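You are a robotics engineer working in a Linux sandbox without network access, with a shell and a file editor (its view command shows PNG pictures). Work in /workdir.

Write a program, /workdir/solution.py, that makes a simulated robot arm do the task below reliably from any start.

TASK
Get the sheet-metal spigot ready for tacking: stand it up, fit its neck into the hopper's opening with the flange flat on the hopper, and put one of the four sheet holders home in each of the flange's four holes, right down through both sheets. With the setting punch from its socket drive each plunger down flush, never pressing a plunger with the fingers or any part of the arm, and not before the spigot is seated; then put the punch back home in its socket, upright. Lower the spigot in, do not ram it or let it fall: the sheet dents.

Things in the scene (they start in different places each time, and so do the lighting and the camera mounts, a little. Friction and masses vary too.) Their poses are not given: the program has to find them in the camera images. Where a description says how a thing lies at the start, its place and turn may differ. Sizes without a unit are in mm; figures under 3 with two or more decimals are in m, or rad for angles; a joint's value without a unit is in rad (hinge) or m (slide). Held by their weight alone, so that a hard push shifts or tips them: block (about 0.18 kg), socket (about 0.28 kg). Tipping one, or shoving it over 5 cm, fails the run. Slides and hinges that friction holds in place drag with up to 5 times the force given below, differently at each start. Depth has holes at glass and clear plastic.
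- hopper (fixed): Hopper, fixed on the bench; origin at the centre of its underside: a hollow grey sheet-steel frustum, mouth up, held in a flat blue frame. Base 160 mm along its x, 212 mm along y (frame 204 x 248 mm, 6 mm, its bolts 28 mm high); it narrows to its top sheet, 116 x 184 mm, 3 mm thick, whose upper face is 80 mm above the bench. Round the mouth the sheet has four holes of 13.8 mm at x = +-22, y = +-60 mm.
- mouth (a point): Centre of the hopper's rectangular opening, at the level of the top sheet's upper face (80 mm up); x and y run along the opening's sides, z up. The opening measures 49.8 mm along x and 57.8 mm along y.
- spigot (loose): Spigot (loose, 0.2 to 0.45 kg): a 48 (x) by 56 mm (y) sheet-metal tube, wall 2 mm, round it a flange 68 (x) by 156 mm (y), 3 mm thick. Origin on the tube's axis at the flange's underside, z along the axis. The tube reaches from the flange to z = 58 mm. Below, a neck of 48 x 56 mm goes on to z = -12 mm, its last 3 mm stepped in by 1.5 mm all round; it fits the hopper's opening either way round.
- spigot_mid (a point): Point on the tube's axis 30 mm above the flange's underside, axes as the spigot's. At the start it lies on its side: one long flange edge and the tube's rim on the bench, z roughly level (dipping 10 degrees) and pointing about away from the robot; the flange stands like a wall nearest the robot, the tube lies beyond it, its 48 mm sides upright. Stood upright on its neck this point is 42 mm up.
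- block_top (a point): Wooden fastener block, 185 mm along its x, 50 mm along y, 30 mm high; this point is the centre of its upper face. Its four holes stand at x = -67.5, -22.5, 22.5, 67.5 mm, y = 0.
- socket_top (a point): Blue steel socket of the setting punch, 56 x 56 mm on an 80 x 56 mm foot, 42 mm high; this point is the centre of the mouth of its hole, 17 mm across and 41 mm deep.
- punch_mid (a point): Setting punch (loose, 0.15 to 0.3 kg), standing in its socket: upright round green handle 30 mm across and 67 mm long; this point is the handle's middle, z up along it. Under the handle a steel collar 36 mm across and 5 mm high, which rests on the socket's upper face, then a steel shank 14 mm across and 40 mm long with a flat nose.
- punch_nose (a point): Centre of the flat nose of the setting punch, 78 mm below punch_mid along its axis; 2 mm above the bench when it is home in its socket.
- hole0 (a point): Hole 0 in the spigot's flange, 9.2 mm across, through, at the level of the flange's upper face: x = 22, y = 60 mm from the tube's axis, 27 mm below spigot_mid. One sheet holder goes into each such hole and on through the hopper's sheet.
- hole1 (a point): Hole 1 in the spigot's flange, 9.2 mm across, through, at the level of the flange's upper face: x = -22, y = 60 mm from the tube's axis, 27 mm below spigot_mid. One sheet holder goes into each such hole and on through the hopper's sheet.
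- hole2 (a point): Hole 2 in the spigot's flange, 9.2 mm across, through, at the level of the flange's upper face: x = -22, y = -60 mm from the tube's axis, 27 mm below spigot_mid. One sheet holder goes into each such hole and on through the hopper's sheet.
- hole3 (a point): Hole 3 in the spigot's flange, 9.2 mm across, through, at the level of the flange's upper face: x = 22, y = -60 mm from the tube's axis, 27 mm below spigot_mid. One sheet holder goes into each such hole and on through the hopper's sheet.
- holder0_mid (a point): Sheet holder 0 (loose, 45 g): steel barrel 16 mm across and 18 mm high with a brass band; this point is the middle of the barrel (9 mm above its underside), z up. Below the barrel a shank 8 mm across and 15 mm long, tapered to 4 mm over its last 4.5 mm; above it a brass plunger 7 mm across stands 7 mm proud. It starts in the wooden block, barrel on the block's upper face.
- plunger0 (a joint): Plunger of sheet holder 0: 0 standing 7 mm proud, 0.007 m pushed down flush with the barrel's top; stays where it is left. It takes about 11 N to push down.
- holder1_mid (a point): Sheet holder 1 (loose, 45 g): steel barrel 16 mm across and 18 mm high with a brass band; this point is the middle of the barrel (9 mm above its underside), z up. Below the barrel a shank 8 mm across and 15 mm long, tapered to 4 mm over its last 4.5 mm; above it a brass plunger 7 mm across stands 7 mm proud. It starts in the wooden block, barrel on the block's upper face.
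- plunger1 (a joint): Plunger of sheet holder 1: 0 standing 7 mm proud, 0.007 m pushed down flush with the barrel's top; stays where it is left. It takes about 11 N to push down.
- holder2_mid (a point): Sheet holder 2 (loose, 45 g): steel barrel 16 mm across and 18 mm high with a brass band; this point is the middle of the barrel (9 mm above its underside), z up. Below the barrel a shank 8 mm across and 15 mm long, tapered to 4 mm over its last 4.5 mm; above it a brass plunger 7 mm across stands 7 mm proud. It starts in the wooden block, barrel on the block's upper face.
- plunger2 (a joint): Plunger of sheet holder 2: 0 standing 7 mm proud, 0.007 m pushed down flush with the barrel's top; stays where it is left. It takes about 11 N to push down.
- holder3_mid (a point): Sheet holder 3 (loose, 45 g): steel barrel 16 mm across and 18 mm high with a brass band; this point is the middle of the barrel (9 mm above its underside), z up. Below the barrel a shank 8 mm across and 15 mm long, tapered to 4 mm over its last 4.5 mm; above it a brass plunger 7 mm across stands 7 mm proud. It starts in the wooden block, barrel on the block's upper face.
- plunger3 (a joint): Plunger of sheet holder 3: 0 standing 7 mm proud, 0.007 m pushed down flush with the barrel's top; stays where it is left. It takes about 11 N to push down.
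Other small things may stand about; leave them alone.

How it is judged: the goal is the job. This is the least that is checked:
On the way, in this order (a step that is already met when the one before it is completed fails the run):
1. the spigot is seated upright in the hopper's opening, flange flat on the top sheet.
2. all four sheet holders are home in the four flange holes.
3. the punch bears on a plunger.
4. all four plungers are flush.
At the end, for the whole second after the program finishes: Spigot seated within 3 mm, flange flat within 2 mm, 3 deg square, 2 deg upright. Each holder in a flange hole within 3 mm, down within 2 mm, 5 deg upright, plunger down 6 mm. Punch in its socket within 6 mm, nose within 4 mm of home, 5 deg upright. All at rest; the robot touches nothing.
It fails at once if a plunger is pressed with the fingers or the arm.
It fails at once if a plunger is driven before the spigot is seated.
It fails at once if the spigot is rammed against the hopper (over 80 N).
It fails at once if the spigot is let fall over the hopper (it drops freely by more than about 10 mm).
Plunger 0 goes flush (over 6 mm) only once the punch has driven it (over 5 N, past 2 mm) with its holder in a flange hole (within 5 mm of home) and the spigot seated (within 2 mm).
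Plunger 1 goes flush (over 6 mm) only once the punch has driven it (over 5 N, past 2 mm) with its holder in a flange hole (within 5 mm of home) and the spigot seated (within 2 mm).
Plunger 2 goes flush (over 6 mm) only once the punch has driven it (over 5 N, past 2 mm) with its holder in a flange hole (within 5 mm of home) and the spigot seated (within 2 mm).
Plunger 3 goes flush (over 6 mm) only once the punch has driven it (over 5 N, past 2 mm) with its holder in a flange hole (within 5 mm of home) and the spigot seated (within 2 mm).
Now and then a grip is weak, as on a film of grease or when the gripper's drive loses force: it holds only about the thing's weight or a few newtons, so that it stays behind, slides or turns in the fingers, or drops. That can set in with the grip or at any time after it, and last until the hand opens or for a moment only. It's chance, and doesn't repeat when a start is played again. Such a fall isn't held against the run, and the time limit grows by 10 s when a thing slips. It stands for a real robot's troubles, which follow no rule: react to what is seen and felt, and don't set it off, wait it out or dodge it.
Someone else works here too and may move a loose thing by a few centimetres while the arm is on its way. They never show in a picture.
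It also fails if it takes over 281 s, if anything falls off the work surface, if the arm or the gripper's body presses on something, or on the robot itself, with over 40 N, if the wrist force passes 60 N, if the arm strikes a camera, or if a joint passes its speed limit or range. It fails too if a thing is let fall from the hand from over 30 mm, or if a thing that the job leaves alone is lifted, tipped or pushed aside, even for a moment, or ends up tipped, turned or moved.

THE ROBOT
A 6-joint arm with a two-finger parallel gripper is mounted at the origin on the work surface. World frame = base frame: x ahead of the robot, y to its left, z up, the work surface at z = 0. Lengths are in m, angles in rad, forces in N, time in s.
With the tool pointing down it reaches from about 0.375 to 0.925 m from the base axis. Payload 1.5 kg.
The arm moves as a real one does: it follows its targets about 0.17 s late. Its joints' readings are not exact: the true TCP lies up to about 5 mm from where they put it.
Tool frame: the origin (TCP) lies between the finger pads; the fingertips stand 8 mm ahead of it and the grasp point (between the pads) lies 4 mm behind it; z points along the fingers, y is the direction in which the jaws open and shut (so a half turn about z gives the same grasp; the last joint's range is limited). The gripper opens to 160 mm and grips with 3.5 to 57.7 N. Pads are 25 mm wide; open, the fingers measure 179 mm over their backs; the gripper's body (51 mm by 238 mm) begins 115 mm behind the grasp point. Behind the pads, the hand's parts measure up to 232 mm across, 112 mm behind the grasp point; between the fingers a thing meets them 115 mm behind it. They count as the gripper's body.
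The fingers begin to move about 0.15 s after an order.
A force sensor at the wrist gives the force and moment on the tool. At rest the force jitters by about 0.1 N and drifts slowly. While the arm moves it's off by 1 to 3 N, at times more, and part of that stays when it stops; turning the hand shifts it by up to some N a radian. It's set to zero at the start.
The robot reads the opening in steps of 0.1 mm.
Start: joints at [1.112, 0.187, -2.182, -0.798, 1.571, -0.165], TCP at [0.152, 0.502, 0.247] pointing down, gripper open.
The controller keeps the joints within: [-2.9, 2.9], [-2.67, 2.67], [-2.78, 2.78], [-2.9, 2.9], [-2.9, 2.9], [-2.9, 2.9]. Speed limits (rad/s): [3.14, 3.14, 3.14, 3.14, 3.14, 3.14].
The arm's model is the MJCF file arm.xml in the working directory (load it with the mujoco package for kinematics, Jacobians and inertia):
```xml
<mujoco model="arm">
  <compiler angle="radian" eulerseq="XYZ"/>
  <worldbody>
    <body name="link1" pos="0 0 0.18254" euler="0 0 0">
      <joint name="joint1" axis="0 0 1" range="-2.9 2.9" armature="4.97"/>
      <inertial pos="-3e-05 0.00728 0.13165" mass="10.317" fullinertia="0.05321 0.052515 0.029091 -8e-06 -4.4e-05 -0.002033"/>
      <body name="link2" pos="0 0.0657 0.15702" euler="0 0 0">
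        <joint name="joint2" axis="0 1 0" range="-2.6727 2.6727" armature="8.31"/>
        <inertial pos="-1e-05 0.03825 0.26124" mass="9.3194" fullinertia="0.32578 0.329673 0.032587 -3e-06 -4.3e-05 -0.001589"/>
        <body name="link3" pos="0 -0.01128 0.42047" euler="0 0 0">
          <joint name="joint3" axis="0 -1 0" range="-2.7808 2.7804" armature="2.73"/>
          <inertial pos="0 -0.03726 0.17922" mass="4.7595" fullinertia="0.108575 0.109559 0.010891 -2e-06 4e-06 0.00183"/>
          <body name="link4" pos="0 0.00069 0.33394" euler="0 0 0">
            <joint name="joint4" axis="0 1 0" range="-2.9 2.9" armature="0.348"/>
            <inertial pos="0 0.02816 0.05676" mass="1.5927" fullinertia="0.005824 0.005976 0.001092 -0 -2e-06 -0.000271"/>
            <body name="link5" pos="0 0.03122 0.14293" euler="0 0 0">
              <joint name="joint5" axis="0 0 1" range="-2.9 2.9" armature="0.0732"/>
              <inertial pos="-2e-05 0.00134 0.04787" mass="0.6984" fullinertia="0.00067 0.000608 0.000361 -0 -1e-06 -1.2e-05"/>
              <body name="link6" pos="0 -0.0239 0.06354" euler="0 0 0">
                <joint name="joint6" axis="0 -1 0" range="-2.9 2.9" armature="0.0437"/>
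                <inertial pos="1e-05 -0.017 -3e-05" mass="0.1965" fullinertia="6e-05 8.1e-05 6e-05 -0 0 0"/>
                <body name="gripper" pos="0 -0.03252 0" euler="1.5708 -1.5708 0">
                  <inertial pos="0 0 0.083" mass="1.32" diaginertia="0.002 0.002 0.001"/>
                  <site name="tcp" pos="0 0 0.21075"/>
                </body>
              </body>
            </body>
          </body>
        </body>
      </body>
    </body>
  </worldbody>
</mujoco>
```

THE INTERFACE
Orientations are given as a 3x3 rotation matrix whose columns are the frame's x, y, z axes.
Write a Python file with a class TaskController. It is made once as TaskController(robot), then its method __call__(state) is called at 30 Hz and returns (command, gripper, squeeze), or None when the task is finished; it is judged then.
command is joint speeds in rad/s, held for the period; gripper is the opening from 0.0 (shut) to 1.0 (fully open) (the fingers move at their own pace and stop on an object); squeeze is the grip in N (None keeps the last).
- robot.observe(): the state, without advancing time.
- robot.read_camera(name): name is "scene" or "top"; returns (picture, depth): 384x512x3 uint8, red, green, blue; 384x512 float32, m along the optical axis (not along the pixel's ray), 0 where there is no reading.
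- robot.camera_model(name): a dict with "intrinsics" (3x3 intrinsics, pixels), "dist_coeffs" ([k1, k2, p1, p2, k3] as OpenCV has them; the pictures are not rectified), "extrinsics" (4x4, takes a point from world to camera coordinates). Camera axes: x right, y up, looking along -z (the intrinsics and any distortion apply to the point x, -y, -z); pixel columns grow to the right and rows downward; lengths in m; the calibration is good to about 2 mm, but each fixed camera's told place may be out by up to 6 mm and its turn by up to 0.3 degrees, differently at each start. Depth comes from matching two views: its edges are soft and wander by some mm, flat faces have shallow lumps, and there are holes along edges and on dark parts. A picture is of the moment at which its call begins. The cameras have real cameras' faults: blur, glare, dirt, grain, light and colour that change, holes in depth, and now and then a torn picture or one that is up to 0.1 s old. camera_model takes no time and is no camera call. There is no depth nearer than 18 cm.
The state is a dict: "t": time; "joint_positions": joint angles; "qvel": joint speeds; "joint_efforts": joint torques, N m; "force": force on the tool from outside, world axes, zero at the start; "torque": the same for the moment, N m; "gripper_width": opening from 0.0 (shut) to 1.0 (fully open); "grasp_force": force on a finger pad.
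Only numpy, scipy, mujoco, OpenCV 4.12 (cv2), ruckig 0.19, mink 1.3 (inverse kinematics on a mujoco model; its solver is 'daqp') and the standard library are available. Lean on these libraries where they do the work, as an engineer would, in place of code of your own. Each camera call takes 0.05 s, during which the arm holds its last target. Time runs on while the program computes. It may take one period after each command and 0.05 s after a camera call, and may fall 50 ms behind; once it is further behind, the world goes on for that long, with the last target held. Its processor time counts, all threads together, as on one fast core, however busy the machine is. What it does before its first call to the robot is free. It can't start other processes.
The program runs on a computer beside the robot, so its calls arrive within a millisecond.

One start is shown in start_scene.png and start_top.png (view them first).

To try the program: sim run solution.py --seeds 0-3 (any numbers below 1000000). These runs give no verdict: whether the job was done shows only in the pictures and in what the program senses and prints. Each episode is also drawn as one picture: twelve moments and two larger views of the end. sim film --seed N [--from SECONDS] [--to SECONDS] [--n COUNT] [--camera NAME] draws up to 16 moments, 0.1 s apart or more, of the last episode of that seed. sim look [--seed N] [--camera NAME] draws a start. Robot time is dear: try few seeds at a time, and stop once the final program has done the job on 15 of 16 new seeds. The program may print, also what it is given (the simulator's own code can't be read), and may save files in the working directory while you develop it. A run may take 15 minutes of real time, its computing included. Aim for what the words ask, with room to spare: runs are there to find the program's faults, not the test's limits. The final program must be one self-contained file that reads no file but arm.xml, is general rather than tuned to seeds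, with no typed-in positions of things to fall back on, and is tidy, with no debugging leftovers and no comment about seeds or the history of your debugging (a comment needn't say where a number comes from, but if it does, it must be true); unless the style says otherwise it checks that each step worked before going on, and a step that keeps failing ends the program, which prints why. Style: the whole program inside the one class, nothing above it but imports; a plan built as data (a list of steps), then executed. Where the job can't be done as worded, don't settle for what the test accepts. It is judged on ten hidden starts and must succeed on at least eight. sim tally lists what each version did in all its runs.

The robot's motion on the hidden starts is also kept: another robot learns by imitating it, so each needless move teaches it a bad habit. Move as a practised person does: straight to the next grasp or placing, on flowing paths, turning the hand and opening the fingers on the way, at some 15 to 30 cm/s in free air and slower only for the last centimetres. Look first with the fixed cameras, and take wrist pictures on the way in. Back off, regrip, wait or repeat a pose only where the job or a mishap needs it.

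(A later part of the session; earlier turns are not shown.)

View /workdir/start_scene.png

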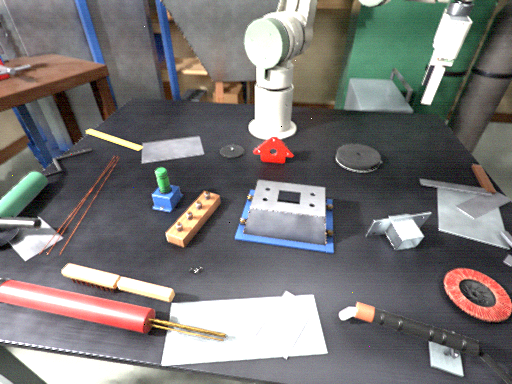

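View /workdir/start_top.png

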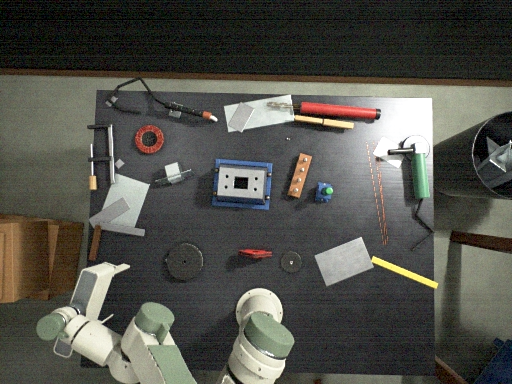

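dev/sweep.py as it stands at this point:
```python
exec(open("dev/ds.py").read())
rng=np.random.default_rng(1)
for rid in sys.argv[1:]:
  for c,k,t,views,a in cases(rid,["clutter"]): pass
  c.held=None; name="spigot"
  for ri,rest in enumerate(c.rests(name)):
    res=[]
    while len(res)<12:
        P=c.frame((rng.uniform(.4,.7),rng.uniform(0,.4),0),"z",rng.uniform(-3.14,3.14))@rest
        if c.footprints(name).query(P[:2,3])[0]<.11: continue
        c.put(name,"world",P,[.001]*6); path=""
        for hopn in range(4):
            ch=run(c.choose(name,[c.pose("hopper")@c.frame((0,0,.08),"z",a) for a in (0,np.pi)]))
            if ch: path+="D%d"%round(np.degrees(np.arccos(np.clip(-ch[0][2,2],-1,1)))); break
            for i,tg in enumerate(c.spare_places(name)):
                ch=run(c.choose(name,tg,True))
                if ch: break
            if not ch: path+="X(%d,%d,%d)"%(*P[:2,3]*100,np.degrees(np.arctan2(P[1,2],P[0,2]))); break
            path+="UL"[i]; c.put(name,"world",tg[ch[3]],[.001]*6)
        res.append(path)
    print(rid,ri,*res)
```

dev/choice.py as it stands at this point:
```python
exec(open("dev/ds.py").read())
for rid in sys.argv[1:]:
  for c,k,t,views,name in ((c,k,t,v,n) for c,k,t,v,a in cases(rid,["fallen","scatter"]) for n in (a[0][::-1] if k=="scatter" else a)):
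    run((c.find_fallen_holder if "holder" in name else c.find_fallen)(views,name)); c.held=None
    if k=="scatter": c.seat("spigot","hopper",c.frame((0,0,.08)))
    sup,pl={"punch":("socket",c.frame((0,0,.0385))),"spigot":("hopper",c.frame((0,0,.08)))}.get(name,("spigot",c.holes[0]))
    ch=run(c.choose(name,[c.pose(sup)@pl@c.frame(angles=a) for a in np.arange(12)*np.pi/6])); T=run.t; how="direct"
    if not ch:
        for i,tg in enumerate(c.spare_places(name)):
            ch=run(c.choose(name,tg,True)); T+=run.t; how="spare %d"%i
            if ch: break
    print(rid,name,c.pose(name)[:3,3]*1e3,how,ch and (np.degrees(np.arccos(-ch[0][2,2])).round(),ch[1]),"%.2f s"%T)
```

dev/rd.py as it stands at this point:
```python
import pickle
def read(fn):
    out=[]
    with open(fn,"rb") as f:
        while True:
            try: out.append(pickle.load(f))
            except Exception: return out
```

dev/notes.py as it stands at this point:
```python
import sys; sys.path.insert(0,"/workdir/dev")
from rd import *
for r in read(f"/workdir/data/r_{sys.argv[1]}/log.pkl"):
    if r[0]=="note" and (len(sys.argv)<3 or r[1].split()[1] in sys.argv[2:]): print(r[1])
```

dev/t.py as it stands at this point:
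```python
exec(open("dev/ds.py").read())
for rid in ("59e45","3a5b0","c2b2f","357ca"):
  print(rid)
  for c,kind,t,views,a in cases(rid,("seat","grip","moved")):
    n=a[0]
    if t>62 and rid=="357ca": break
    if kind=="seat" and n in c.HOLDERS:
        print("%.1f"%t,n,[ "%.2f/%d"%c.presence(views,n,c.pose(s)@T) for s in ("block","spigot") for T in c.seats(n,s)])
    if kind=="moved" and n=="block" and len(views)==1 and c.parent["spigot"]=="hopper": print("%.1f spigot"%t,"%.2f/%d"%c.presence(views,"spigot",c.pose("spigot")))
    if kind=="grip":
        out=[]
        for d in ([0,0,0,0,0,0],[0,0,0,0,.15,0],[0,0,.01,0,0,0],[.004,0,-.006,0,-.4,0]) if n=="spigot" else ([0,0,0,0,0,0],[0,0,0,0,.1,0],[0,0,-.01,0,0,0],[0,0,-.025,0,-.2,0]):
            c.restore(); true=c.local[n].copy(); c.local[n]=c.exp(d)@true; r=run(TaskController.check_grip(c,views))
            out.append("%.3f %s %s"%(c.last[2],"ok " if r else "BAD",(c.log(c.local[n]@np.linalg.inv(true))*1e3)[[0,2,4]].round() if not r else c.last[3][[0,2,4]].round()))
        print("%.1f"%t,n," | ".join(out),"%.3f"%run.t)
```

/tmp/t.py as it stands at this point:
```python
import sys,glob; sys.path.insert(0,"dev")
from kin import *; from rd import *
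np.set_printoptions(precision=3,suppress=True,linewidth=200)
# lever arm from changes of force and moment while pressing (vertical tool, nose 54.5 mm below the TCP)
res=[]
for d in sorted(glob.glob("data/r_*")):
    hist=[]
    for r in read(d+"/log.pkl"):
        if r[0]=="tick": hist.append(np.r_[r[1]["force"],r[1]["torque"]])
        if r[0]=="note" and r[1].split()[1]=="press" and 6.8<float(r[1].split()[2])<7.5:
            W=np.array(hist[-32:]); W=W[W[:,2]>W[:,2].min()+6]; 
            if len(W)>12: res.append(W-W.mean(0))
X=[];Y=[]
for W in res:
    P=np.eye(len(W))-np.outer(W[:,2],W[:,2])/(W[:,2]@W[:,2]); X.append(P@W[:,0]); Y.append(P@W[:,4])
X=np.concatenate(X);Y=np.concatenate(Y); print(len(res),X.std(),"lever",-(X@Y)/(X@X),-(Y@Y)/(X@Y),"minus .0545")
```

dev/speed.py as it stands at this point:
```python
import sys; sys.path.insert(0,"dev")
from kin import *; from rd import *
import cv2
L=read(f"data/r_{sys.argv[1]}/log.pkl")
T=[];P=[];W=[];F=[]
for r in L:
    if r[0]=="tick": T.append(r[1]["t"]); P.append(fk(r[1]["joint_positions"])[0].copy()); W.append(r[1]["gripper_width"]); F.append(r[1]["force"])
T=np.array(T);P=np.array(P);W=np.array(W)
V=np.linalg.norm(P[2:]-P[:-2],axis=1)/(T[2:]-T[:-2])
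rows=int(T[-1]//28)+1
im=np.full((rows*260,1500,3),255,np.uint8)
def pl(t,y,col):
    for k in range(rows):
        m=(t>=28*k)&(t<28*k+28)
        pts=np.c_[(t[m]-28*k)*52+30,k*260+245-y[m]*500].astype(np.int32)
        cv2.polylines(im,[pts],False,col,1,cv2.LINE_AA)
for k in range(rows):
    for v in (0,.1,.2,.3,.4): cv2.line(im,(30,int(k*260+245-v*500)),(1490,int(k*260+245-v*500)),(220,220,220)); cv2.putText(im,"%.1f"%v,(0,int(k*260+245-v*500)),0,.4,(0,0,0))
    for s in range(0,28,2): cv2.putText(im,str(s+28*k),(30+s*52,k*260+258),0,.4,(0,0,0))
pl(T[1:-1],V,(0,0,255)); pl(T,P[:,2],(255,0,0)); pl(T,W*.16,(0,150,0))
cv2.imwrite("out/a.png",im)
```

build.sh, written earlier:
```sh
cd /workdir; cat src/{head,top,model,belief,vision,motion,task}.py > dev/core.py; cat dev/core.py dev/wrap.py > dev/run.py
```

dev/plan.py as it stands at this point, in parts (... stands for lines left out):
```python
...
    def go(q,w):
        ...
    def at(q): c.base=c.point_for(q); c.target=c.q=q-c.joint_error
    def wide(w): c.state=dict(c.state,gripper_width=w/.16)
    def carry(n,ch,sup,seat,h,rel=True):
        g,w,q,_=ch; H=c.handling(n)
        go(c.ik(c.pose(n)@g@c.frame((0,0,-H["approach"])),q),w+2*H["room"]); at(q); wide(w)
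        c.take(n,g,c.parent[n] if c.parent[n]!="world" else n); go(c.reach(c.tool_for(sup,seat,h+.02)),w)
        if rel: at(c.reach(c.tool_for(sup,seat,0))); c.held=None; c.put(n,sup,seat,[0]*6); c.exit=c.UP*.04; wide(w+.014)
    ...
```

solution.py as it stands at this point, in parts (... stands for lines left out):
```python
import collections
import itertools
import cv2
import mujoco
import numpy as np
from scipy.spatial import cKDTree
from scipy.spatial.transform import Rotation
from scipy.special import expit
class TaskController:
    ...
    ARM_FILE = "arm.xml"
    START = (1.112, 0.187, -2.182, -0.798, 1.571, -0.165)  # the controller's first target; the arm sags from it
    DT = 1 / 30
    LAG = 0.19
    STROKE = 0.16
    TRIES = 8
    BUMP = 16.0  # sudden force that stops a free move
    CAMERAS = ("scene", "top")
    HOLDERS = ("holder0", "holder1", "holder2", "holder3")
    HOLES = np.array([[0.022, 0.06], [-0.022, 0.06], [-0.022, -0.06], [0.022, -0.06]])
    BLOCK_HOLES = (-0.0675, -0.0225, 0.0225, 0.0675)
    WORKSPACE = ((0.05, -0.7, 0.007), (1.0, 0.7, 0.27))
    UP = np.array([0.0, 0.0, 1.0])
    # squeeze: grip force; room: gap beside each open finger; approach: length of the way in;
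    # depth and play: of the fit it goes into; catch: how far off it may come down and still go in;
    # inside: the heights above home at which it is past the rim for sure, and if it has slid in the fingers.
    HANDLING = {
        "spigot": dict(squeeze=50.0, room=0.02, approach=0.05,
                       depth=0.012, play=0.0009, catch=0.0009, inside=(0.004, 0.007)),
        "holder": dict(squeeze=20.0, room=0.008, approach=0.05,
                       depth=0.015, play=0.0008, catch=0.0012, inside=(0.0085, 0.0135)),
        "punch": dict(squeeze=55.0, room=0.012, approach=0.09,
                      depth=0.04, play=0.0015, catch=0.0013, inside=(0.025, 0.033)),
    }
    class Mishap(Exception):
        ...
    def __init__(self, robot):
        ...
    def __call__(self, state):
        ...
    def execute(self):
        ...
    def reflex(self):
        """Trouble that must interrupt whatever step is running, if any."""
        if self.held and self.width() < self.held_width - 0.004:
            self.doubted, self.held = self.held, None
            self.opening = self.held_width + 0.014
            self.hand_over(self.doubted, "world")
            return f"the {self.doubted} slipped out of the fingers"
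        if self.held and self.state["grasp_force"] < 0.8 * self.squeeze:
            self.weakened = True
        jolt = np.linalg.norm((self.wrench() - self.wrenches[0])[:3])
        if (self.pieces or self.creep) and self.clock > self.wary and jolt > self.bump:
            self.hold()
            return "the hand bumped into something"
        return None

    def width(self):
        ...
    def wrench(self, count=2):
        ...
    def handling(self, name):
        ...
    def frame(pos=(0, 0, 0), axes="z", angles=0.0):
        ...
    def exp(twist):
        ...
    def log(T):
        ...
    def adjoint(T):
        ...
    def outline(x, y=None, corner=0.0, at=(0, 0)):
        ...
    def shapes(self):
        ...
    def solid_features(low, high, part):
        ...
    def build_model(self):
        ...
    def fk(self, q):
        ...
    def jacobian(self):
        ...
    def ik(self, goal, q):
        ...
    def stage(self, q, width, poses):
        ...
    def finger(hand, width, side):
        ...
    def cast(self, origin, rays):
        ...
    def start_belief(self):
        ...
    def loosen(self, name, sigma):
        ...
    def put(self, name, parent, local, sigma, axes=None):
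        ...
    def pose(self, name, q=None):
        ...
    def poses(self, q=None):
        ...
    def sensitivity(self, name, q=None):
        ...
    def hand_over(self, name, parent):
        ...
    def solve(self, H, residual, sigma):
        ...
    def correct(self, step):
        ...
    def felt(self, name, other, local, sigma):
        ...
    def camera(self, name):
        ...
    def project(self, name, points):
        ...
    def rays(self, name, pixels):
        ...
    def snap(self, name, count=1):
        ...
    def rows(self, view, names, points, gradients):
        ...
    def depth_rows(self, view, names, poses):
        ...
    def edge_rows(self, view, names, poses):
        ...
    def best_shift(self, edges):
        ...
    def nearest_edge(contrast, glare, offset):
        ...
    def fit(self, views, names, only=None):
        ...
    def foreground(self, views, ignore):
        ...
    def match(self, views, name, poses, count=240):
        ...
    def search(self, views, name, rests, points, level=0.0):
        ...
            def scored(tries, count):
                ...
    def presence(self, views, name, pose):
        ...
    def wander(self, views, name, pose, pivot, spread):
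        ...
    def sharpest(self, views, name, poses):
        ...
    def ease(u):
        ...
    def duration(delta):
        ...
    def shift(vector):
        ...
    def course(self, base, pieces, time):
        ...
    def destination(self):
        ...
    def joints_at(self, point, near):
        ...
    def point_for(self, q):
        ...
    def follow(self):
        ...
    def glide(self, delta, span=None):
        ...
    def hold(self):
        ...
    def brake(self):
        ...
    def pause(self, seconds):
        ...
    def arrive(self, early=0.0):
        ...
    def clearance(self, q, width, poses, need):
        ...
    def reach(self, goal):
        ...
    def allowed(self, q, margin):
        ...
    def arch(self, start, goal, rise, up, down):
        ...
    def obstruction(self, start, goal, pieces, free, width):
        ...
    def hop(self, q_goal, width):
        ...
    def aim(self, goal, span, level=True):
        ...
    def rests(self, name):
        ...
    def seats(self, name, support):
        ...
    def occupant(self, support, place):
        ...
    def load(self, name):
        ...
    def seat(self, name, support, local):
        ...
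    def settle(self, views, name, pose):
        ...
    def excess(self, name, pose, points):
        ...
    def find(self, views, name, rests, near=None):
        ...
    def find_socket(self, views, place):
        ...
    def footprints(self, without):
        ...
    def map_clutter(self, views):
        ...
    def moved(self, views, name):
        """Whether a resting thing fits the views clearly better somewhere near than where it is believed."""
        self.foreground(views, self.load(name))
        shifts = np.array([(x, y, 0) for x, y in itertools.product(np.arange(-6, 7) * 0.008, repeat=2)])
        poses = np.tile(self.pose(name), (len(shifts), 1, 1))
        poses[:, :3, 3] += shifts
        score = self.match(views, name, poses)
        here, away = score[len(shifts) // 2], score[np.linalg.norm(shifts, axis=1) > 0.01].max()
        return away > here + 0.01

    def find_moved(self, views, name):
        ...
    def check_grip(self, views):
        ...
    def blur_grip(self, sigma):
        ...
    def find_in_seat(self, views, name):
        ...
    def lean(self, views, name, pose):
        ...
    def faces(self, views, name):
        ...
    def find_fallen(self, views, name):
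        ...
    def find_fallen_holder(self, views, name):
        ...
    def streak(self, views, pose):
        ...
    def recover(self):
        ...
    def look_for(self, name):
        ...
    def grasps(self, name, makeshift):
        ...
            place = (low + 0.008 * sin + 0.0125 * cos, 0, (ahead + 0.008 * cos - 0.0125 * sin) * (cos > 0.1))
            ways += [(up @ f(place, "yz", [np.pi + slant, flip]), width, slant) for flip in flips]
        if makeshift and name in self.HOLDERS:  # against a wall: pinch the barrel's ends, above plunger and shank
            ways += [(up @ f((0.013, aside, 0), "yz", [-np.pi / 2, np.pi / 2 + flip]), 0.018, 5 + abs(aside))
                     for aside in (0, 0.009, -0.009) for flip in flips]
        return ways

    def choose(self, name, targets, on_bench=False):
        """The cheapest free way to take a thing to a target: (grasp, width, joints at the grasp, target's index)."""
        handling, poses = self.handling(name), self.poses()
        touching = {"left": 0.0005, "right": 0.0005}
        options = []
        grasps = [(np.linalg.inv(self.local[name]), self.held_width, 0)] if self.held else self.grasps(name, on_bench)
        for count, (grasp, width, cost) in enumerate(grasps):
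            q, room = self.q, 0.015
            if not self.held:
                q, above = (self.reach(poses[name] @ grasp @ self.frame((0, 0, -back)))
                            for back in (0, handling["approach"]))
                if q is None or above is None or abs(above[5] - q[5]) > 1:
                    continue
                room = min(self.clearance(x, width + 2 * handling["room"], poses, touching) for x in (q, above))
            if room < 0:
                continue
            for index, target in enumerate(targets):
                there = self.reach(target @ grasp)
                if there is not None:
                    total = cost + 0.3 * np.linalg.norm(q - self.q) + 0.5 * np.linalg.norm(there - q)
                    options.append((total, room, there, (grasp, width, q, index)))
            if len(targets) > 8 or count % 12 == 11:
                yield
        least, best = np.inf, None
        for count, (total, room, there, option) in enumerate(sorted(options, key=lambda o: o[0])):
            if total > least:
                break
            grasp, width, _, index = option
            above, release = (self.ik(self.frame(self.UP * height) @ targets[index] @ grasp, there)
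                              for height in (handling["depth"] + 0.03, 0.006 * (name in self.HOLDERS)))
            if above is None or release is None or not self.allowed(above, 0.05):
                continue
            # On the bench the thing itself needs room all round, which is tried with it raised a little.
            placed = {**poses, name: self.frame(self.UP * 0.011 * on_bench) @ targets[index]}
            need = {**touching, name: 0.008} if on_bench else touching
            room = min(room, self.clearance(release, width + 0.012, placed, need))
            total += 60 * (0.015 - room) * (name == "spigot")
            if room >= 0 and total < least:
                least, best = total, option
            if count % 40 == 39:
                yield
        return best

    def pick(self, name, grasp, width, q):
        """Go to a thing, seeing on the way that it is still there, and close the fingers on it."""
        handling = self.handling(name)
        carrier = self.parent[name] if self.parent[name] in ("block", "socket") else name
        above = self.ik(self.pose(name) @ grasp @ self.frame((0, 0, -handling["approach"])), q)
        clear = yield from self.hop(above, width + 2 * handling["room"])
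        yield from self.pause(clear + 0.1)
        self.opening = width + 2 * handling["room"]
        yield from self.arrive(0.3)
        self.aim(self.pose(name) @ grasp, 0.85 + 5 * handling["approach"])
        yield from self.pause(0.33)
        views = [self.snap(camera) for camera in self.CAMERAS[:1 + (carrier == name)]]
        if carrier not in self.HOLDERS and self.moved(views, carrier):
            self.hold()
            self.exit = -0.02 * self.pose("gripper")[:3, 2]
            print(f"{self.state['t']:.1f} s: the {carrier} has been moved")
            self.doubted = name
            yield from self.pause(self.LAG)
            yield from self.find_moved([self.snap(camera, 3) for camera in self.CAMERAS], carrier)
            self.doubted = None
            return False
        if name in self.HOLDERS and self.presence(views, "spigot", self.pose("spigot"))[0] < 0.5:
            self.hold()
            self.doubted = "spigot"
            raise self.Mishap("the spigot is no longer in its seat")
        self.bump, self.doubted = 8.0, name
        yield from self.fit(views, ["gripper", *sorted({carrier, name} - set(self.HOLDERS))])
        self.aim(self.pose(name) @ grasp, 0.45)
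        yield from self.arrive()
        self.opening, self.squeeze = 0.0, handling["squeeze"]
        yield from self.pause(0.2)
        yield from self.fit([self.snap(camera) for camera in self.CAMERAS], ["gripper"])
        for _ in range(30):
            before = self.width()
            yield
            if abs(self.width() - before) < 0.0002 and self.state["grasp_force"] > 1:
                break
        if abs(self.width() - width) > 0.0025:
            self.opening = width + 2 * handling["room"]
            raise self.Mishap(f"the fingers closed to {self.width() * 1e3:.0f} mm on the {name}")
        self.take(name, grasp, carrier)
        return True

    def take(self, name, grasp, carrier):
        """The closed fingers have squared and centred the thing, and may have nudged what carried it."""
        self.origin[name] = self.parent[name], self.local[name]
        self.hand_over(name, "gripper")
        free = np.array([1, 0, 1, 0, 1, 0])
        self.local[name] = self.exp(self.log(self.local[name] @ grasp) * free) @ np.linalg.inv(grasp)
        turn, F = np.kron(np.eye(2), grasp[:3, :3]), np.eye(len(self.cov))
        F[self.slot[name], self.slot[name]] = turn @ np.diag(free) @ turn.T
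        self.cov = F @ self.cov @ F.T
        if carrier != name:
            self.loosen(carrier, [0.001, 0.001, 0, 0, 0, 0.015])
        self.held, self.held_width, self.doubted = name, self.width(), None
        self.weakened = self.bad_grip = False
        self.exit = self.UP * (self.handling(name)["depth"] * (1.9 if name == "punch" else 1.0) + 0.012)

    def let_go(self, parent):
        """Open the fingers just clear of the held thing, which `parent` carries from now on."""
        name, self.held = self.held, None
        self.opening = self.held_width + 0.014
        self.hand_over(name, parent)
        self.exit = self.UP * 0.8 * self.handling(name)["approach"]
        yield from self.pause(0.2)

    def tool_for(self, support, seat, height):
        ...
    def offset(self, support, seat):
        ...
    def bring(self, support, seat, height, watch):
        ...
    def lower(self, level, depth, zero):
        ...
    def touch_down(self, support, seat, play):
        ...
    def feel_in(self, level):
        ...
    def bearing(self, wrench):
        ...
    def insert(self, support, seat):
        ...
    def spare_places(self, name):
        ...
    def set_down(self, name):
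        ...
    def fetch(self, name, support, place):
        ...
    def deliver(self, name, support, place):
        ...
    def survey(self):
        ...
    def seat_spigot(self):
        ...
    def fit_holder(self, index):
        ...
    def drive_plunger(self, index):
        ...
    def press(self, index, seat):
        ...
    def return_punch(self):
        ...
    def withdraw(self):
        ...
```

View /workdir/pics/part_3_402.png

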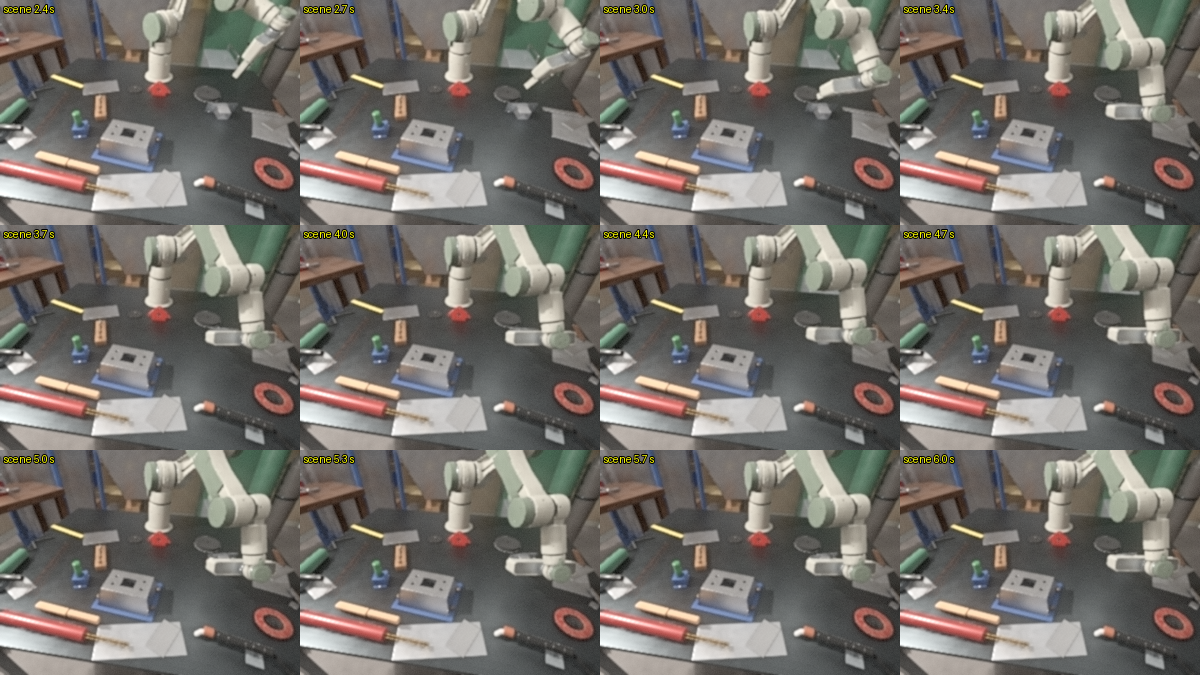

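```bash
cd /workdir && python - <<'E'
exec(open("dev/ed.py").read())
sub("task","    def choose(self",'''    def way_in(self, name, tool, share=1.0):
        """Pose on the straight way in to a grasp, which starts clear above the thing even if that has been shifted."""
        return self.frame(share * self.handling(name)["approach"] * np.r_[-tool[:2, 2], 1]) @ tool

    def choose(self''')
between("task","                q, above = (self.reach(poses[name] @ grasp","            if room < 0:",'''                q = self.reach(poses[name] @ grasp)
                if q is None:
                    continue
                way = [q, *(self.ik(self.way_in(name, poses[name] @ grasp, share), q) for share in (0.5, 1))]
                if any(x is None or not self.allowed(x, 0.05) for x in way):
                    continue
                room = min(self.clearance(x, width + 2 * handling["room"], poses, touching) for x in way)
''')
sub("task","""        above = self.ik(self.pose(name) @ grasp @ self.frame((0, 0, -handling["approach"])), q)
        clear = yield from self.hop(above, width + 2 * handling["room"])
""","""        above = self.ik(self.way_in(name, self.pose(name) @ grasp), q)
        clear = yield from self.hop(above, width + 2 * handling["room"])
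        self.doubted = name
""")
sub("task","""            self.doubted = name
            yield from self.pause(self.LAG)
""","""            yield from self.pause(self.LAG)
""")
sub("task","""            self.exit = -0.02 * self.pose("gripper")[:3, 2]
""","""            self.exit = 0.01 * self.UP
""")
sub("task","self.bump, self.doubted = 8.0, name","self.bump = 8.0")
sub("task","""self.exit = self.UP * 0.8 * self.handling(name)["approach"]""","""self.exit = self.UP * (0.072 if name == "punch" else 0.04)  # until the fingertips are past its top""")
sub("top",'room=0.02, approach=0.05','room=0.02, approach=0.07')
sub("top","approach: length of the way in","approach: height of the way in")
between("top","        jolt = np.linalg.norm",'            return "the hand bumped','''        jolt = (self.wrench() - self.wrenches[0])[:3]
        if (self.pieces or self.creep) and self.clock > self.wary and np.linalg.norm(jolt) > self.bump:
            self.hold()
            self.base[:3] += 0.005 * jolt / np.linalg.norm(jolt)
''')
s=open("dev/plan.py").read()
s=s.replace('c.ik(c.pose(n)@g@c.frame((0,0,-H["approach"])),q)','c.ik(c.way_in(n,c.pose(n)@g),q)')
open("dev/plan.py","w").write(s)
E
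bash dev/build.sh; awk 'length>120' solution.py; python dev/plan.py | cut -c1-90; python dev/sweep.py 3f921; python dev/choice.py drop1 drop2 drop4 drop5 | cut -c1-110
```

```bash
cd /workdir && echo '{"until":{"5bc4b":14,"02668":14}}' > dev/cfg.txt; sim run dev/run.py --seeds 402,413,408,410,414 | tee /tmp/o.txt| grep -v drawn; cat > dev/peaks.py <<'E'
import sys; sys.path.insert(0,"dev")
from rd import *; import numpy as np
for rid in sys.argv[1:]:
    H=[r[1] for r in read(f"data/r_{rid}/log.pkl") if r[0]=="tick"]; F=np.array([np.linalg.norm(h["force"]) for h in H]); T=np.array([h["t"] for h in H]); out=[]
    while F.max()>14: i=F.argmax(); out.append((round(float(T[i]),1),round(F[i]))); F[abs(T-T[i])<1]=0
    print(rid,sorted(out))
E
ids=$(grep -o "id [0-9a-f]*" /tmp/o.txt | cut -c4-); python dev/peaks.py $ids; for i in $ids; do echo $i; python dev/notes.py $i moved find lower side step | grep -v "lower holder" | tail -n +5; done
```

```text
02668 0.30/1 0.10/1 0.24/1 0.20/1 sp [0.4  0.39]  D45 hops 5
03975 0.29/1 0.13/1 0.27/1 0.24/1 sp [0.43 0.38]  D55 hops 5
09cdb 0.30/1 0.13/1 0.23/1 0.21/1 sp [0.52 0.25]  UD0 hops 5
2012e 0.29/1 0.15/1 0.26/1 0.18/1 sp [0.44 0.29]  UD0 hops 5
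25df8 0.27/1 0.11/1 0.24/1 0.20/1 sp [0.46 0.44]  D60 hops 5
2705b 0.31/1 0.12/1 0.30/1 0.23/1 sp [0.52 0.38]  D65 hops 5
357ca 0.32/1 0.17/1 0.25/1 0.16/1 sp [0.46 0.33]  UD0 hops 5
38c91 0.32/1 0.14/1 0.25/1 0.21/1 sp [0.53 0.36]  D60 hops 5
3a5b0 0.30/1 0.15/1 0.21/1 0.24/1 sp [0.52 0.22]  D55 hops 5
3f921 0.27/1 0.13/1 0.25/1 0.22/1 sp [0.39 0.35]  D40 hops 5
4a4a8 0.28/1 0.14/1 0.28/1 0.22/1 sp [0.52 0.32]  UD0 hops 5
54efa 0.28/1 0.15/1 0.20/1 0.22/1 sp [0.35 0.31]  D30 hops 5
5bc4b 0.27/1 0.14/1 0.21/1 0.22/1 sp [0.37 0.35]  D45 hops 5
7436d 0.23/1 0.13/1 0.21/1 0.21/1 sp [0.37 0.3 ]  D45 hops 5
81465 0.27/1 0.18/1 0.26/1 0.24/1 sp [0.53 0.32]  UD0 hops 5
8ccef 0.29/1 0.11/1 0.26/1 0.20/1 sp [0.41 0.38]  D60 hops 5
a8ead 0.31/1 0.18/1 0.27/1 0.24/1 sp [0.38 0.22]  D40 hops 5
aa98d 0.28/1 0.14/1 0.24/1 0.20/1 sp [0.52 0.35]  D55 hops 5
aeab2 0.29/1 0.18/1 0.26/1 0.22/1 sp [0.5  0.44]  UD0 hops 5
b59ec 0.30/1 0.14/1 0.26/1 0.21/1 sp [0.38 0.23]  D30 hops 5
c1aad 0.24/1 0.18/1 0.26/1 0.23/1 sp [0.49 0.4 ]  UD0 hops 5
c2b2f 0.29/1 0.12/1 0.27/1 0.21/1 sp [0.49 0.24]  D50 hops 4
c8465 0.29/1 0.14/1 0.24/1 0.21/1 sp [0.54 0.34]  D55 hops 5
cb136 0.28/1 0.11/1 0.25/1 0.23/1 sp [0.39 0.27]  D60 hops 5
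d9e06 0.25/1 0.15/1 0.22/1 0.22/1 sp [0.44 0.2 ]  UD0 hops 5
e9fc8 0.30/1 0.16/1 0.27/1 0.22/1 sp [0.48 0.3 ]  UD0 hops 5
3f921 0 UD0 UD0 D40 D35 D40 UD0 LUD0 UD0 D40 D40 D40 D40
3f921 1 D0 D0 D0 D0 D0 D0 D0 D0 D0 D20 D0 D0
3f921 2 LUD0 X(50,21,-109) X(42,10,94) LUD0 LUD0 X(50,17,-47) X(43,8,-77) X(49,12,27) LUD0 LUD0 X(60,20,-152) LUD0
3f921 3 LLLL LD70 D45 LLLL LD70 D70 D70 X(51,20,-173) D60 LLLL LLLL X(50,30,-170)
drop1 holder3 [ 601.02 -128.01    8.  ] spare 0 (np.float64(90.0), 0.018) 0.33 s
drop1 holder3 [ 600.37 -128.29    8.  ] spare 0 None 0.47 s
drop1 holder3 [ 601.47 -128.51    8.  ] spare 0 (np.float64(90.0), 0.018) 0.30 s
drop1 holder3 [ 600.66 -128.34    8.  ] spare 0 None 0.50 s
drop1 holder3 [ 602.06 -128.76    8.  ] spare 0 (np.float64(90.0), 0.018) 0.27 s
drop2 holder3 [640.07 -35.1   90.  ] direct (np.float64(35.0), 0.015) 0.19 s
drop2 holder3 [648.18  73.8   90.  ] spare 0 (np.float64(90.0), 0.015) 0.21 s
drop2 holder3 [551.29 294.35   8.  ] direct (np.float64(40.0), 0.015) 0.06 s
drop4 spigot [457.47 178.21  33.99] spare 1 (np.float64(100.0), 0.056) 0.65 s
drop4 spigot [457.56 178.3   33.99] spare 1 (np.float64(100.0), 0.056) 0.69 s
drop4 spigot [457.69 178.39  33.99] spare 1 (np.float64(100.0), 0.056) 0.70 s
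drop4 spigot [457.38 178.42  33.99] spare 1 (np.float64(100.0), 0.056) 0.65 s
drop4 spigot [457.49 178.32  33.99] spare 1 (np.float64(100.0), 0.056) 0.70 s
drop5 punch [ 705.62 -170.31   14.83] direct (np.float64(55.0), 0.029) 0.09 s
```

```text
seed 402: ran (15.31 s, 0.21 s of it while the program computed)
  peaks (forces smoothed over 0.04 s; joint_speed as a share of its limit): {'wrist_N': 5.48, 'joint_speed': 0.53}; upsets: ['spigot was moved 20 mm at 2.1 s']
  printed:
    id 5bc4b
    3.5 s: the spigot has been moved
    4.2 s, seat the spigot: cannot see the spigot
seed 413: ran (15.32 s, 0.52 s of it while the program computed)
  peaks (forces smoothed over 0.04 s; joint_speed as a share of its limit): {'wrist_N': 5.71, 'joint_speed': 0.57}; upsets: ['spigot was moved 29 mm at 2.5 s']
  printed:
    id 02668
    3.6 s: the spigot has been moved
seed 408: ran (77.64 s, 1.76 s of it while the program computed)
  peaks (forces smoothed over 0.04 s; joint_speed as a share of its limit): {'wrist_N': 19.66, 'joint_speed': 0.58}; upsets: ['spigot was moved 26 mm at 3.1 s']
  printed:
    id 6c994
    4.5 s: the spigot has been moved
    Done in 76.3 s.
seed 410: ran (75.71 s, 1.26 s of it while the program computed)
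  peaks (forces smoothed over 0.04 s; joint_speed as a share of its limit): {'wrist_N': 19.77, 'joint_speed': 0.59}
  printed:
    id af179
    5.8 s, seat the spigot: the spigot slipped out of the fingers
    Done in 74.4 s.
seed 414: ran (68.67 s, 1.42 s of it while the program computed)
  peaks (forces smoothed over 0.04 s; joint_speed as a share of its limit): {'wrist_N': 19.84, 'joint_speed': 0.55}
  printed:
    id 9ee90
    Done in 67.4 s.
5 run
5bc4b []
02668 []
6c994 [(60.8, 20), (64.1, 20), (68.0, 20), (71.2, 21)]
af179 [(58.3, 21), (61.5, 20), (65.4, 20), (68.6, 21)]
9ee90 [(51.7, 19), (54.7, 19), (58.5, 18), (61.7, 20)]
5bc4b
3.47 moved spigot -0.026687892 0.0044635953
4.17 find spigot -0.006 2
5.57 moved block 0.23830639 0.15457094
5.90 moved socket 0.21895617 0.041957404
8.00 moved block 0.21819066 0.17214903
8.33 moved socket 0.22468947 0.028533107
10.93 moved spigot 0.0047533675 0.0033692033
02668
3.63 moved spigot -0.08318993 0.036094584
4.33 find spigot 0.047 2
5.66 moved spigot 0.053211696 0.005768314
11.22 lower spigot 10.121 [-1.2   0.44  5.2 ]
11.22 side [-0.19  1.06]
11.39 step [ 0.  -1.5]
12.89 lower spigot 1.268 [-1.09  0.8   6.14]
6c994
4.49 moved spigot -0.032343503 0.06909778
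5.19 find spigot 0.102 2
6.57 moved spigot 0.045230526 0.0038456446
11.89 lower spigot -0.492 [-0.   -0.5   3.33]
13.97 moved spigot 0.115913056 0.036958136
19.24 lower spigot -0.072 [-1.05 -0.08  2.74]
21.82 moved block 0.2637995 0.18858787
30.66 moved block 0.26738358 0.20377465
39.70 moved block 0.28300536 0.22558069
47.41 moved block 0.30799296 0.25049207
54.74 moved socket 0.19667202 0.11472824
61.98 moved socket 0.22858435 0.13827936
72.84 moved socket 0.16174212 0.09045957
75.08 lower punch 0.347 [-0.43 -0.15  3.1 ]
af179
3.55 moved spigot 0.06817227 0.013113184
7.16 moved block 0.17841928 0.12583654
7.49 moved socket 0.20140418 0.020926215
8.76 moved spigot 0.070341595 0.020634975
15.11 lower spigot 7.438 [-0.59  0.6   6.09]
15.11 side [-0.43  1.49]
15.28 step [ 0.  -1.5]
16.77 lower spigot -1.353 [-5.55  1.    7.14]
19.10 moved block 0.07779844 0.07759868
27.28 moved block 0.1309692 0.11933862
34.12 moved block 0.23497356 0.1834053
34.46 moved socket 0.199044 0.043280356
36.42 moved block 0.19939193 0.19204457
43.87 moved block 0.2168024 0.20075148
51.53 moved socket 0.26461437 0.0736873
59.51 moved socket 0.27063605 0.096878424
70.94 moved socket 0.16789539 0.047052056
73.14 lower punch 0.208 [-0.97  0.89  2.73]
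9ee90
4.27 moved spigot 0.05476876 0.00045415945
10.28 lower spigot 6.593 [ 0.2   1.39 11.39]
10.28 side [1.2  0.84]
10.45 step [-1.5  0. ]
11.75 lower spigot -1.160 [-0.1   0.51  2.72]
14.38 moved block 0.27792826 0.22172023
22.66 moved block 0.28924868 0.23236947
30.96 moved block 0.32052845 0.28147584
37.96 moved block 0.32202372 0.25062928
45.38 moved socket 0.2309738 0.07228202
52.84 moved socket 0.2529897 0.11288598
63.83 moved socket 0.130236 0.09442671
66.10 lower punch 0.061 [-0.58  0.55  4.2 ]
```

```bash
cd /workdir && cat > /tmp/t.py <<'E'
exec(open("dev/ds.py").read())
ims=[]
for rid,want in (("af179","block"),("5bc4b","spigot")):
  for c,k,t,views,a in cases(rid,["moved"]):
    if a[0]!=want or (want=="block" and not 15<t<38) or 33<t<35 or (want=="spigot" and t>5): continue
    for v in views:
        P=c.pose(want); R=60; o=np.round(c.project(v["camera"],P[:3,3])[0]).astype(int)-R
        im=cv2.resize(np.clip(v["picture"][o[1]:o[1]+2*R,o[0]:o[0]+2*R,::-1],0,255).astype(np.uint8),None,fx=3,fy=3)
        A,B,*_=c.edges[want]
        for p,r in zip(A,B): cv2.line(im,*[tuple(((c.project(v["camera"],P[:3,:3]@x+P[:3,3])[0]-o+.5)*3).astype(int)) for x in (p,r)],(0,255,0),1)
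        ims.append(im)
cv2.imwrite("out/a.png",tile(ims,1800))
E
python /tmp/t.py
```

View /workdir/out/a.png

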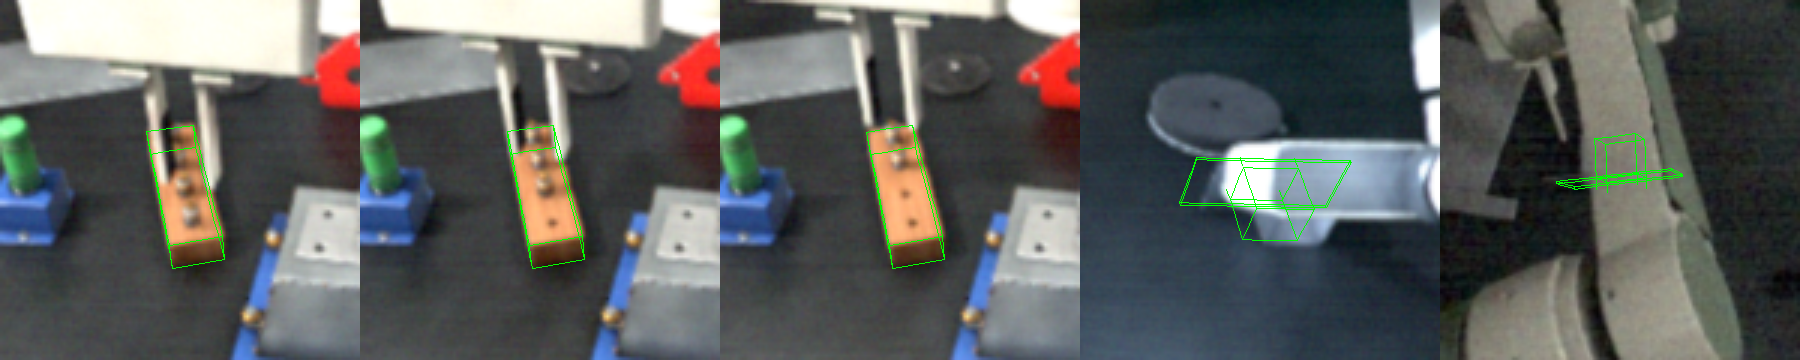

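```bash
cd /workdir && python - <<'E'
exec(open("dev/ed.py").read())
sub("find","return away > here + 0.01","return away > here + 0.015")
between("task","    def pick(self","        self.opening, self.squeeze = 0.0",'''    def approach(self, name, carrier, grasp, width, q):
        """Bring the open fingers round a thing, looking on the way; False if it is no longer where it was."""
        handling = self.handling(name)
        far = np.linalg.norm((self.pose(name) - self.pose("gripper"))[:3, 3]) > 0.2
        above = self.ik(self.way_in(name, self.pose(name) @ grasp), q)
        clear = yield from self.hop(above, width + 2 * handling["room"])
        self.doubted = name
        yield from self.pause(clear + 0.1)
        self.opening = width + 2 * handling["room"]
        if name == "spigot" and far:  # look before the slanting hand comes in front of it
            yield from self.arrive(0.7)
            views = [self.snap("scene")]
            if self.moved(views, name):
                yield from self.find_moved([*views, self.snap("top")], name)
                return False
        yield from self.arrive(0.3)
        self.aim(self.pose(name) @ grasp, 0.85 + 5 * handling["approach"])
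        yield from self.pause(0.33)
        views = [self.snap(camera) for camera in self.CAMERAS[:1 + (carrier == name)]]
        if carrier not in self.HOLDERS and self.moved(views, carrier):
            self.hold()
            self.exit = 0.01 * self.UP
            yield from self.pause(self.LAG)
            yield from self.find_moved([self.snap(camera, 3) for camera in self.CAMERAS], carrier)
            return False
        if name in self.HOLDERS and self.presence(views, "spigot", self.pose("spigot"))[0] < 0.5:
            self.hold()
            self.doubted = "spigot"
            raise self.Mishap("the spigot is no longer in its seat")
        self.bump = 8.0
        yield from self.fit(views, ["gripper", *sorted({carrier, name} - set(self.HOLDERS))])
        self.aim(self.pose(name) @ grasp, 0.45)
        yield from self.arrive()
        return True

    def pick(self, name, grasp, width, q):
        """Go to a thing and close the fingers on it; False if it has been moved and needs a new plan."""
        handling = self.handling(name)
        carrier = self.parent[name] if self.parent[name] in ("block", "socket") else name
        if not (yield from self.approach(name, carrier, grasp, width, q)):
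            print(f"{self.state['t']:.1f} s: the {carrier} has been moved")
            self.doubted = None
            return False
''')
E
bash dev/build.sh; awk 'length>120' solution.py; echo '{"max":13}' > dev/cfg.txt; sim run dev/run.py --seeds 402,404,306,105,300,103 | tee /tmp/o.txt| grep -v "drawn\|printed"; for i in $(grep -o "id [0-9a-f]*" /tmp/o.txt | cut -c4-); do echo $i; python dev/notes.py $i moved find grip lower | tail -n +5; done; python dev/speed.py 5bc4b
```

View /workdir/out/a.png

```text
seed 402: ran (14.33 s, 0.38 s of it while the program computed)
  peaks (forces smoothed over 0.04 s; joint_speed as a share of its limit): {'wrist_N': 5.44, 'joint_speed': 0.56}; upsets: ['spigot was moved 20 mm at 2.1 s']
    id 5bc4b
    3.1 s: the spigot has been moved
seed 404: ran (14.37 s, 0.84 s of it while the program computed)
  peaks (forces smoothed over 0.04 s; joint_speed as a share of its limit): {'wrist_N': 5.23, 'joint_speed': 0.57}; upsets: ['spigot was moved 27 mm at 3.7 s']
    id 03f77
    4.5 s: the spigot has been moved
seed 306: ran (14.43 s, 0.47 s of it while the program computed)
  peaks (forces smoothed over 0.04 s; joint_speed as a share of its limit): {'wrist_N': 4.83, 'joint_speed': 0.6}; upsets: ['spigot was moved 31 mm at 2.5 s']
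    id cb136
    3.9 s: the spigot has been moved
seed 105: ran (14.32 s, 0.42 s of it while the program computed)
  peaks (forces smoothed over 0.04 s; joint_speed as a share of its limit): {'wrist_N': 4.8, 'joint_speed': 0.57}; upsets: ['spigot was moved 29 mm at 2.7 s']
    id 7436d
    3.2 s: the spigot has been moved
seed 300: ran (14.43 s, 1.13 s of it while the program computed)
  peaks (forces smoothed over 0.04 s; joint_speed as a share of its limit): {'wrist_N': 3.89, 'joint_speed': 0.58}; upsets: ['spigot was moved 15 mm at 3.3 s']
    id 359dd
    4.0 s: the spigot has been moved
seed 103: ran (14.33 s, 0.37 s of it while the program computed)
  peaks (forces smoothed over 0.04 s; joint_speed as a share of its limit): {'wrist_N': 5.12, 'joint_speed': 0.54}; upsets: ['spigot was moved 18 mm at 3.1 s']
    id 23f9d
    4.1 s: the spigot has been moved
6 run
5bc4b
2.77 moved spigot -0.10790135 0.14055577
2.98 find spigot 0.114 2
3.74 moved spigot 0.003280677 0.006245018
5.14 grip spigot 55.766 49.888
10.38 lower spigot 0.402 [-0.41 -0.14  2.88]
12.85 moved block 0.15123919 0.12077759
03f77
4.13 moved spigot -0.13637789 0.11275352
4.33 find spigot 0.084 2
5.72 moved spigot 0.05788426 -0.0030969568
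7.12 grip spigot 55.766 49.894
10.92 lower spigot -0.429 [-0.91 -0.62  3.32]
12.94 moved spigot 0.085876584 0.04110781
cb136
3.55 moved spigot -0.23956217 0.10006663
3.75 find spigot 0.072 2
4.62 moved spigot 0.040211637 0.025191791
6.02 grip spigot 55.766 49.989
11.38 lower spigot -2.823 [-0.75  0.82  7.26]
12.57 moved block 0.23244041 0.16065654
12.91 moved socket 0.1946064 0.07943129
7436d
2.92 moved spigot -0.13430771 0.13245219
3.12 find spigot 0.177 2
3.95 moved spigot 0.06777759 0.047095884
5.35 grip spigot 55.766 49.969
10.66 lower spigot 0.199 [-0.79  0.36  2.55]
359dd
3.67 moved spigot -0.10432011 0.14002372
3.87 find spigot 0.113 2
5.53 moved spigot 0.041638277 0.0069277026
6.92 grip spigot 55.766 49.933
10.89 lower spigot -1.454 [-0.89 -0.27  5.81]
13.03 moved spigot 0.12901406 0.058343615
23f9d
3.74 moved spigot 0.009026423 0.16656278
3.94 find spigot 0.085 2
4.74 moved spigot 0.05231269 -0.0058569666
6.14 grip spigot 55.766 49.957
11.27 lower spigot -0.803 [ 0.67 -0.2   2.77]
```

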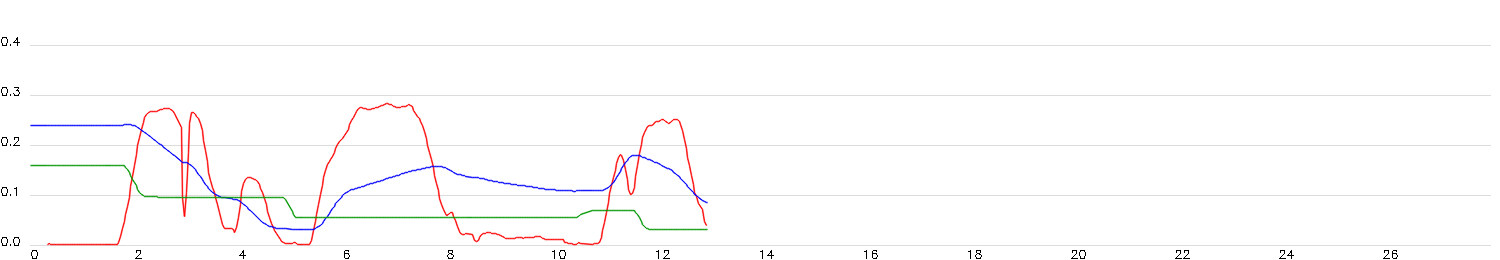

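```bash
cd /workdir && cat > /tmp/t.py <<'E'
exec(open("dev/ds.py").read())
for rid in "5bc4b 03f77 cb136 7436d 359dd 23f9d".split():
    pre=None
    for c,k,t,views,a in cases(rid,["moved","fit"]):
        if k=="moved" and pre is None: pre=c.restore
        elif k=="fit" and pre and len(views)==2:
            out=[]
            for vs in (views,views[:1]):
                pre(); run(c.find_moved(vs,"spigot")); out.append(c.pose("spigot"))
            print(rid,c.log(np.linalg.inv(out[0])@out[1])*1e3); break
E
python /tmp/t.py; python - <<'E'
exec(open("dev/ed.py").read())
sub("task","""            yield from self.arrive(0.7)
            views = [self.snap("scene")]
            if self.moved(views, name):
                yield from self.find_moved([*views, self.snap("top")], name)
""","""            yield from self.arrive(0.7)
            views = [(yield from self.glance())]
            if self.moved(views, name):
                yield from self.find_moved(views, name)
""")
sub("task","    def approach(self",'''    def glance(self):
        """A view taken at speed. The target stands still meanwhile, so it gains a little before and after."""
        self.clock += 0.025
        yield
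        view = self.snap("scene")
        self.clock += 0.025
        return view

    def approach(self''')
E
bash dev/build.sh; echo '{"max":13}' > dev/cfg.txt; sim run dev/run.py --seeds 402,306 | tee /tmp/o.txt| grep -v "drawn\|printed"; for i in $(grep -o "id [0-9a-f]*" /tmp/o.txt | cut -c4-); do echo $i; python dev/notes.py $i moved find grip lower | tail -n +5; done; python dev/speed.py 5bc4b
```

View /workdir/out/a.png

```text
5bc4b [ 0.18  0.55 -0.97  4.6  -0.    0.84]
03f77 [-0.01 -0.01  0.04  1.47  0.    0.27]
cb136 [ 0.  0.  0. -0. -0. -0.]
7436d [ 0.15  0.37 -0.82  0.24  0.    0.04]
359dd [-0.1  -0.08  0.53  1.11 -0.    0.2 ]
23f9d [ 0.02  0.07 -0.1   0.59  0.    0.11]
seed 402: ran (14.33 s, 0.47 s of it while the program computed)
  peaks (forces smoothed over 0.04 s; joint_speed as a share of its limit): {'wrist_N': 5.46, 'joint_speed': 0.56}; upsets: ['spigot was moved 20 mm at 2.2 s']
    id 5bc4b
    3.1 s: the spigot has been moved
seed 306: ran (14.47 s, 0.59 s of it while the program computed)
  peaks (forces smoothed over 0.04 s; joint_speed as a share of its limit): {'wrist_N': 7.74, 'joint_speed': 0.6}; upsets: ['spigot was moved 31 mm at 2.5 s']
    id cb136
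    3.8 s: the spigot has been moved
2 run
5bc4b
2.88 moved spigot -0.07701778 0.15709484
3.03 find spigot 0.174 2
3.80 moved spigot 0.002093519 0.009542987
5.20 grip spigot 55.904 49.802
10.50 lower spigot 0.153 [-0.4  -0.16  3.43]
12.88 moved block 0.16419184 0.11423076
cb136
3.61 moved spigot -0.2898488 0.0872283
3.76 find spigot 0.122 2
4.58 moved spigot 0.045865797 0.012246478
5.98 grip spigot 55.766 50.000
11.39 lower spigot -2.342 [-1.07  0.72 10.77]
12.59 moved block 0.2314179 0.17580277
12.93 moved socket 0.1978647 0.06322479
```

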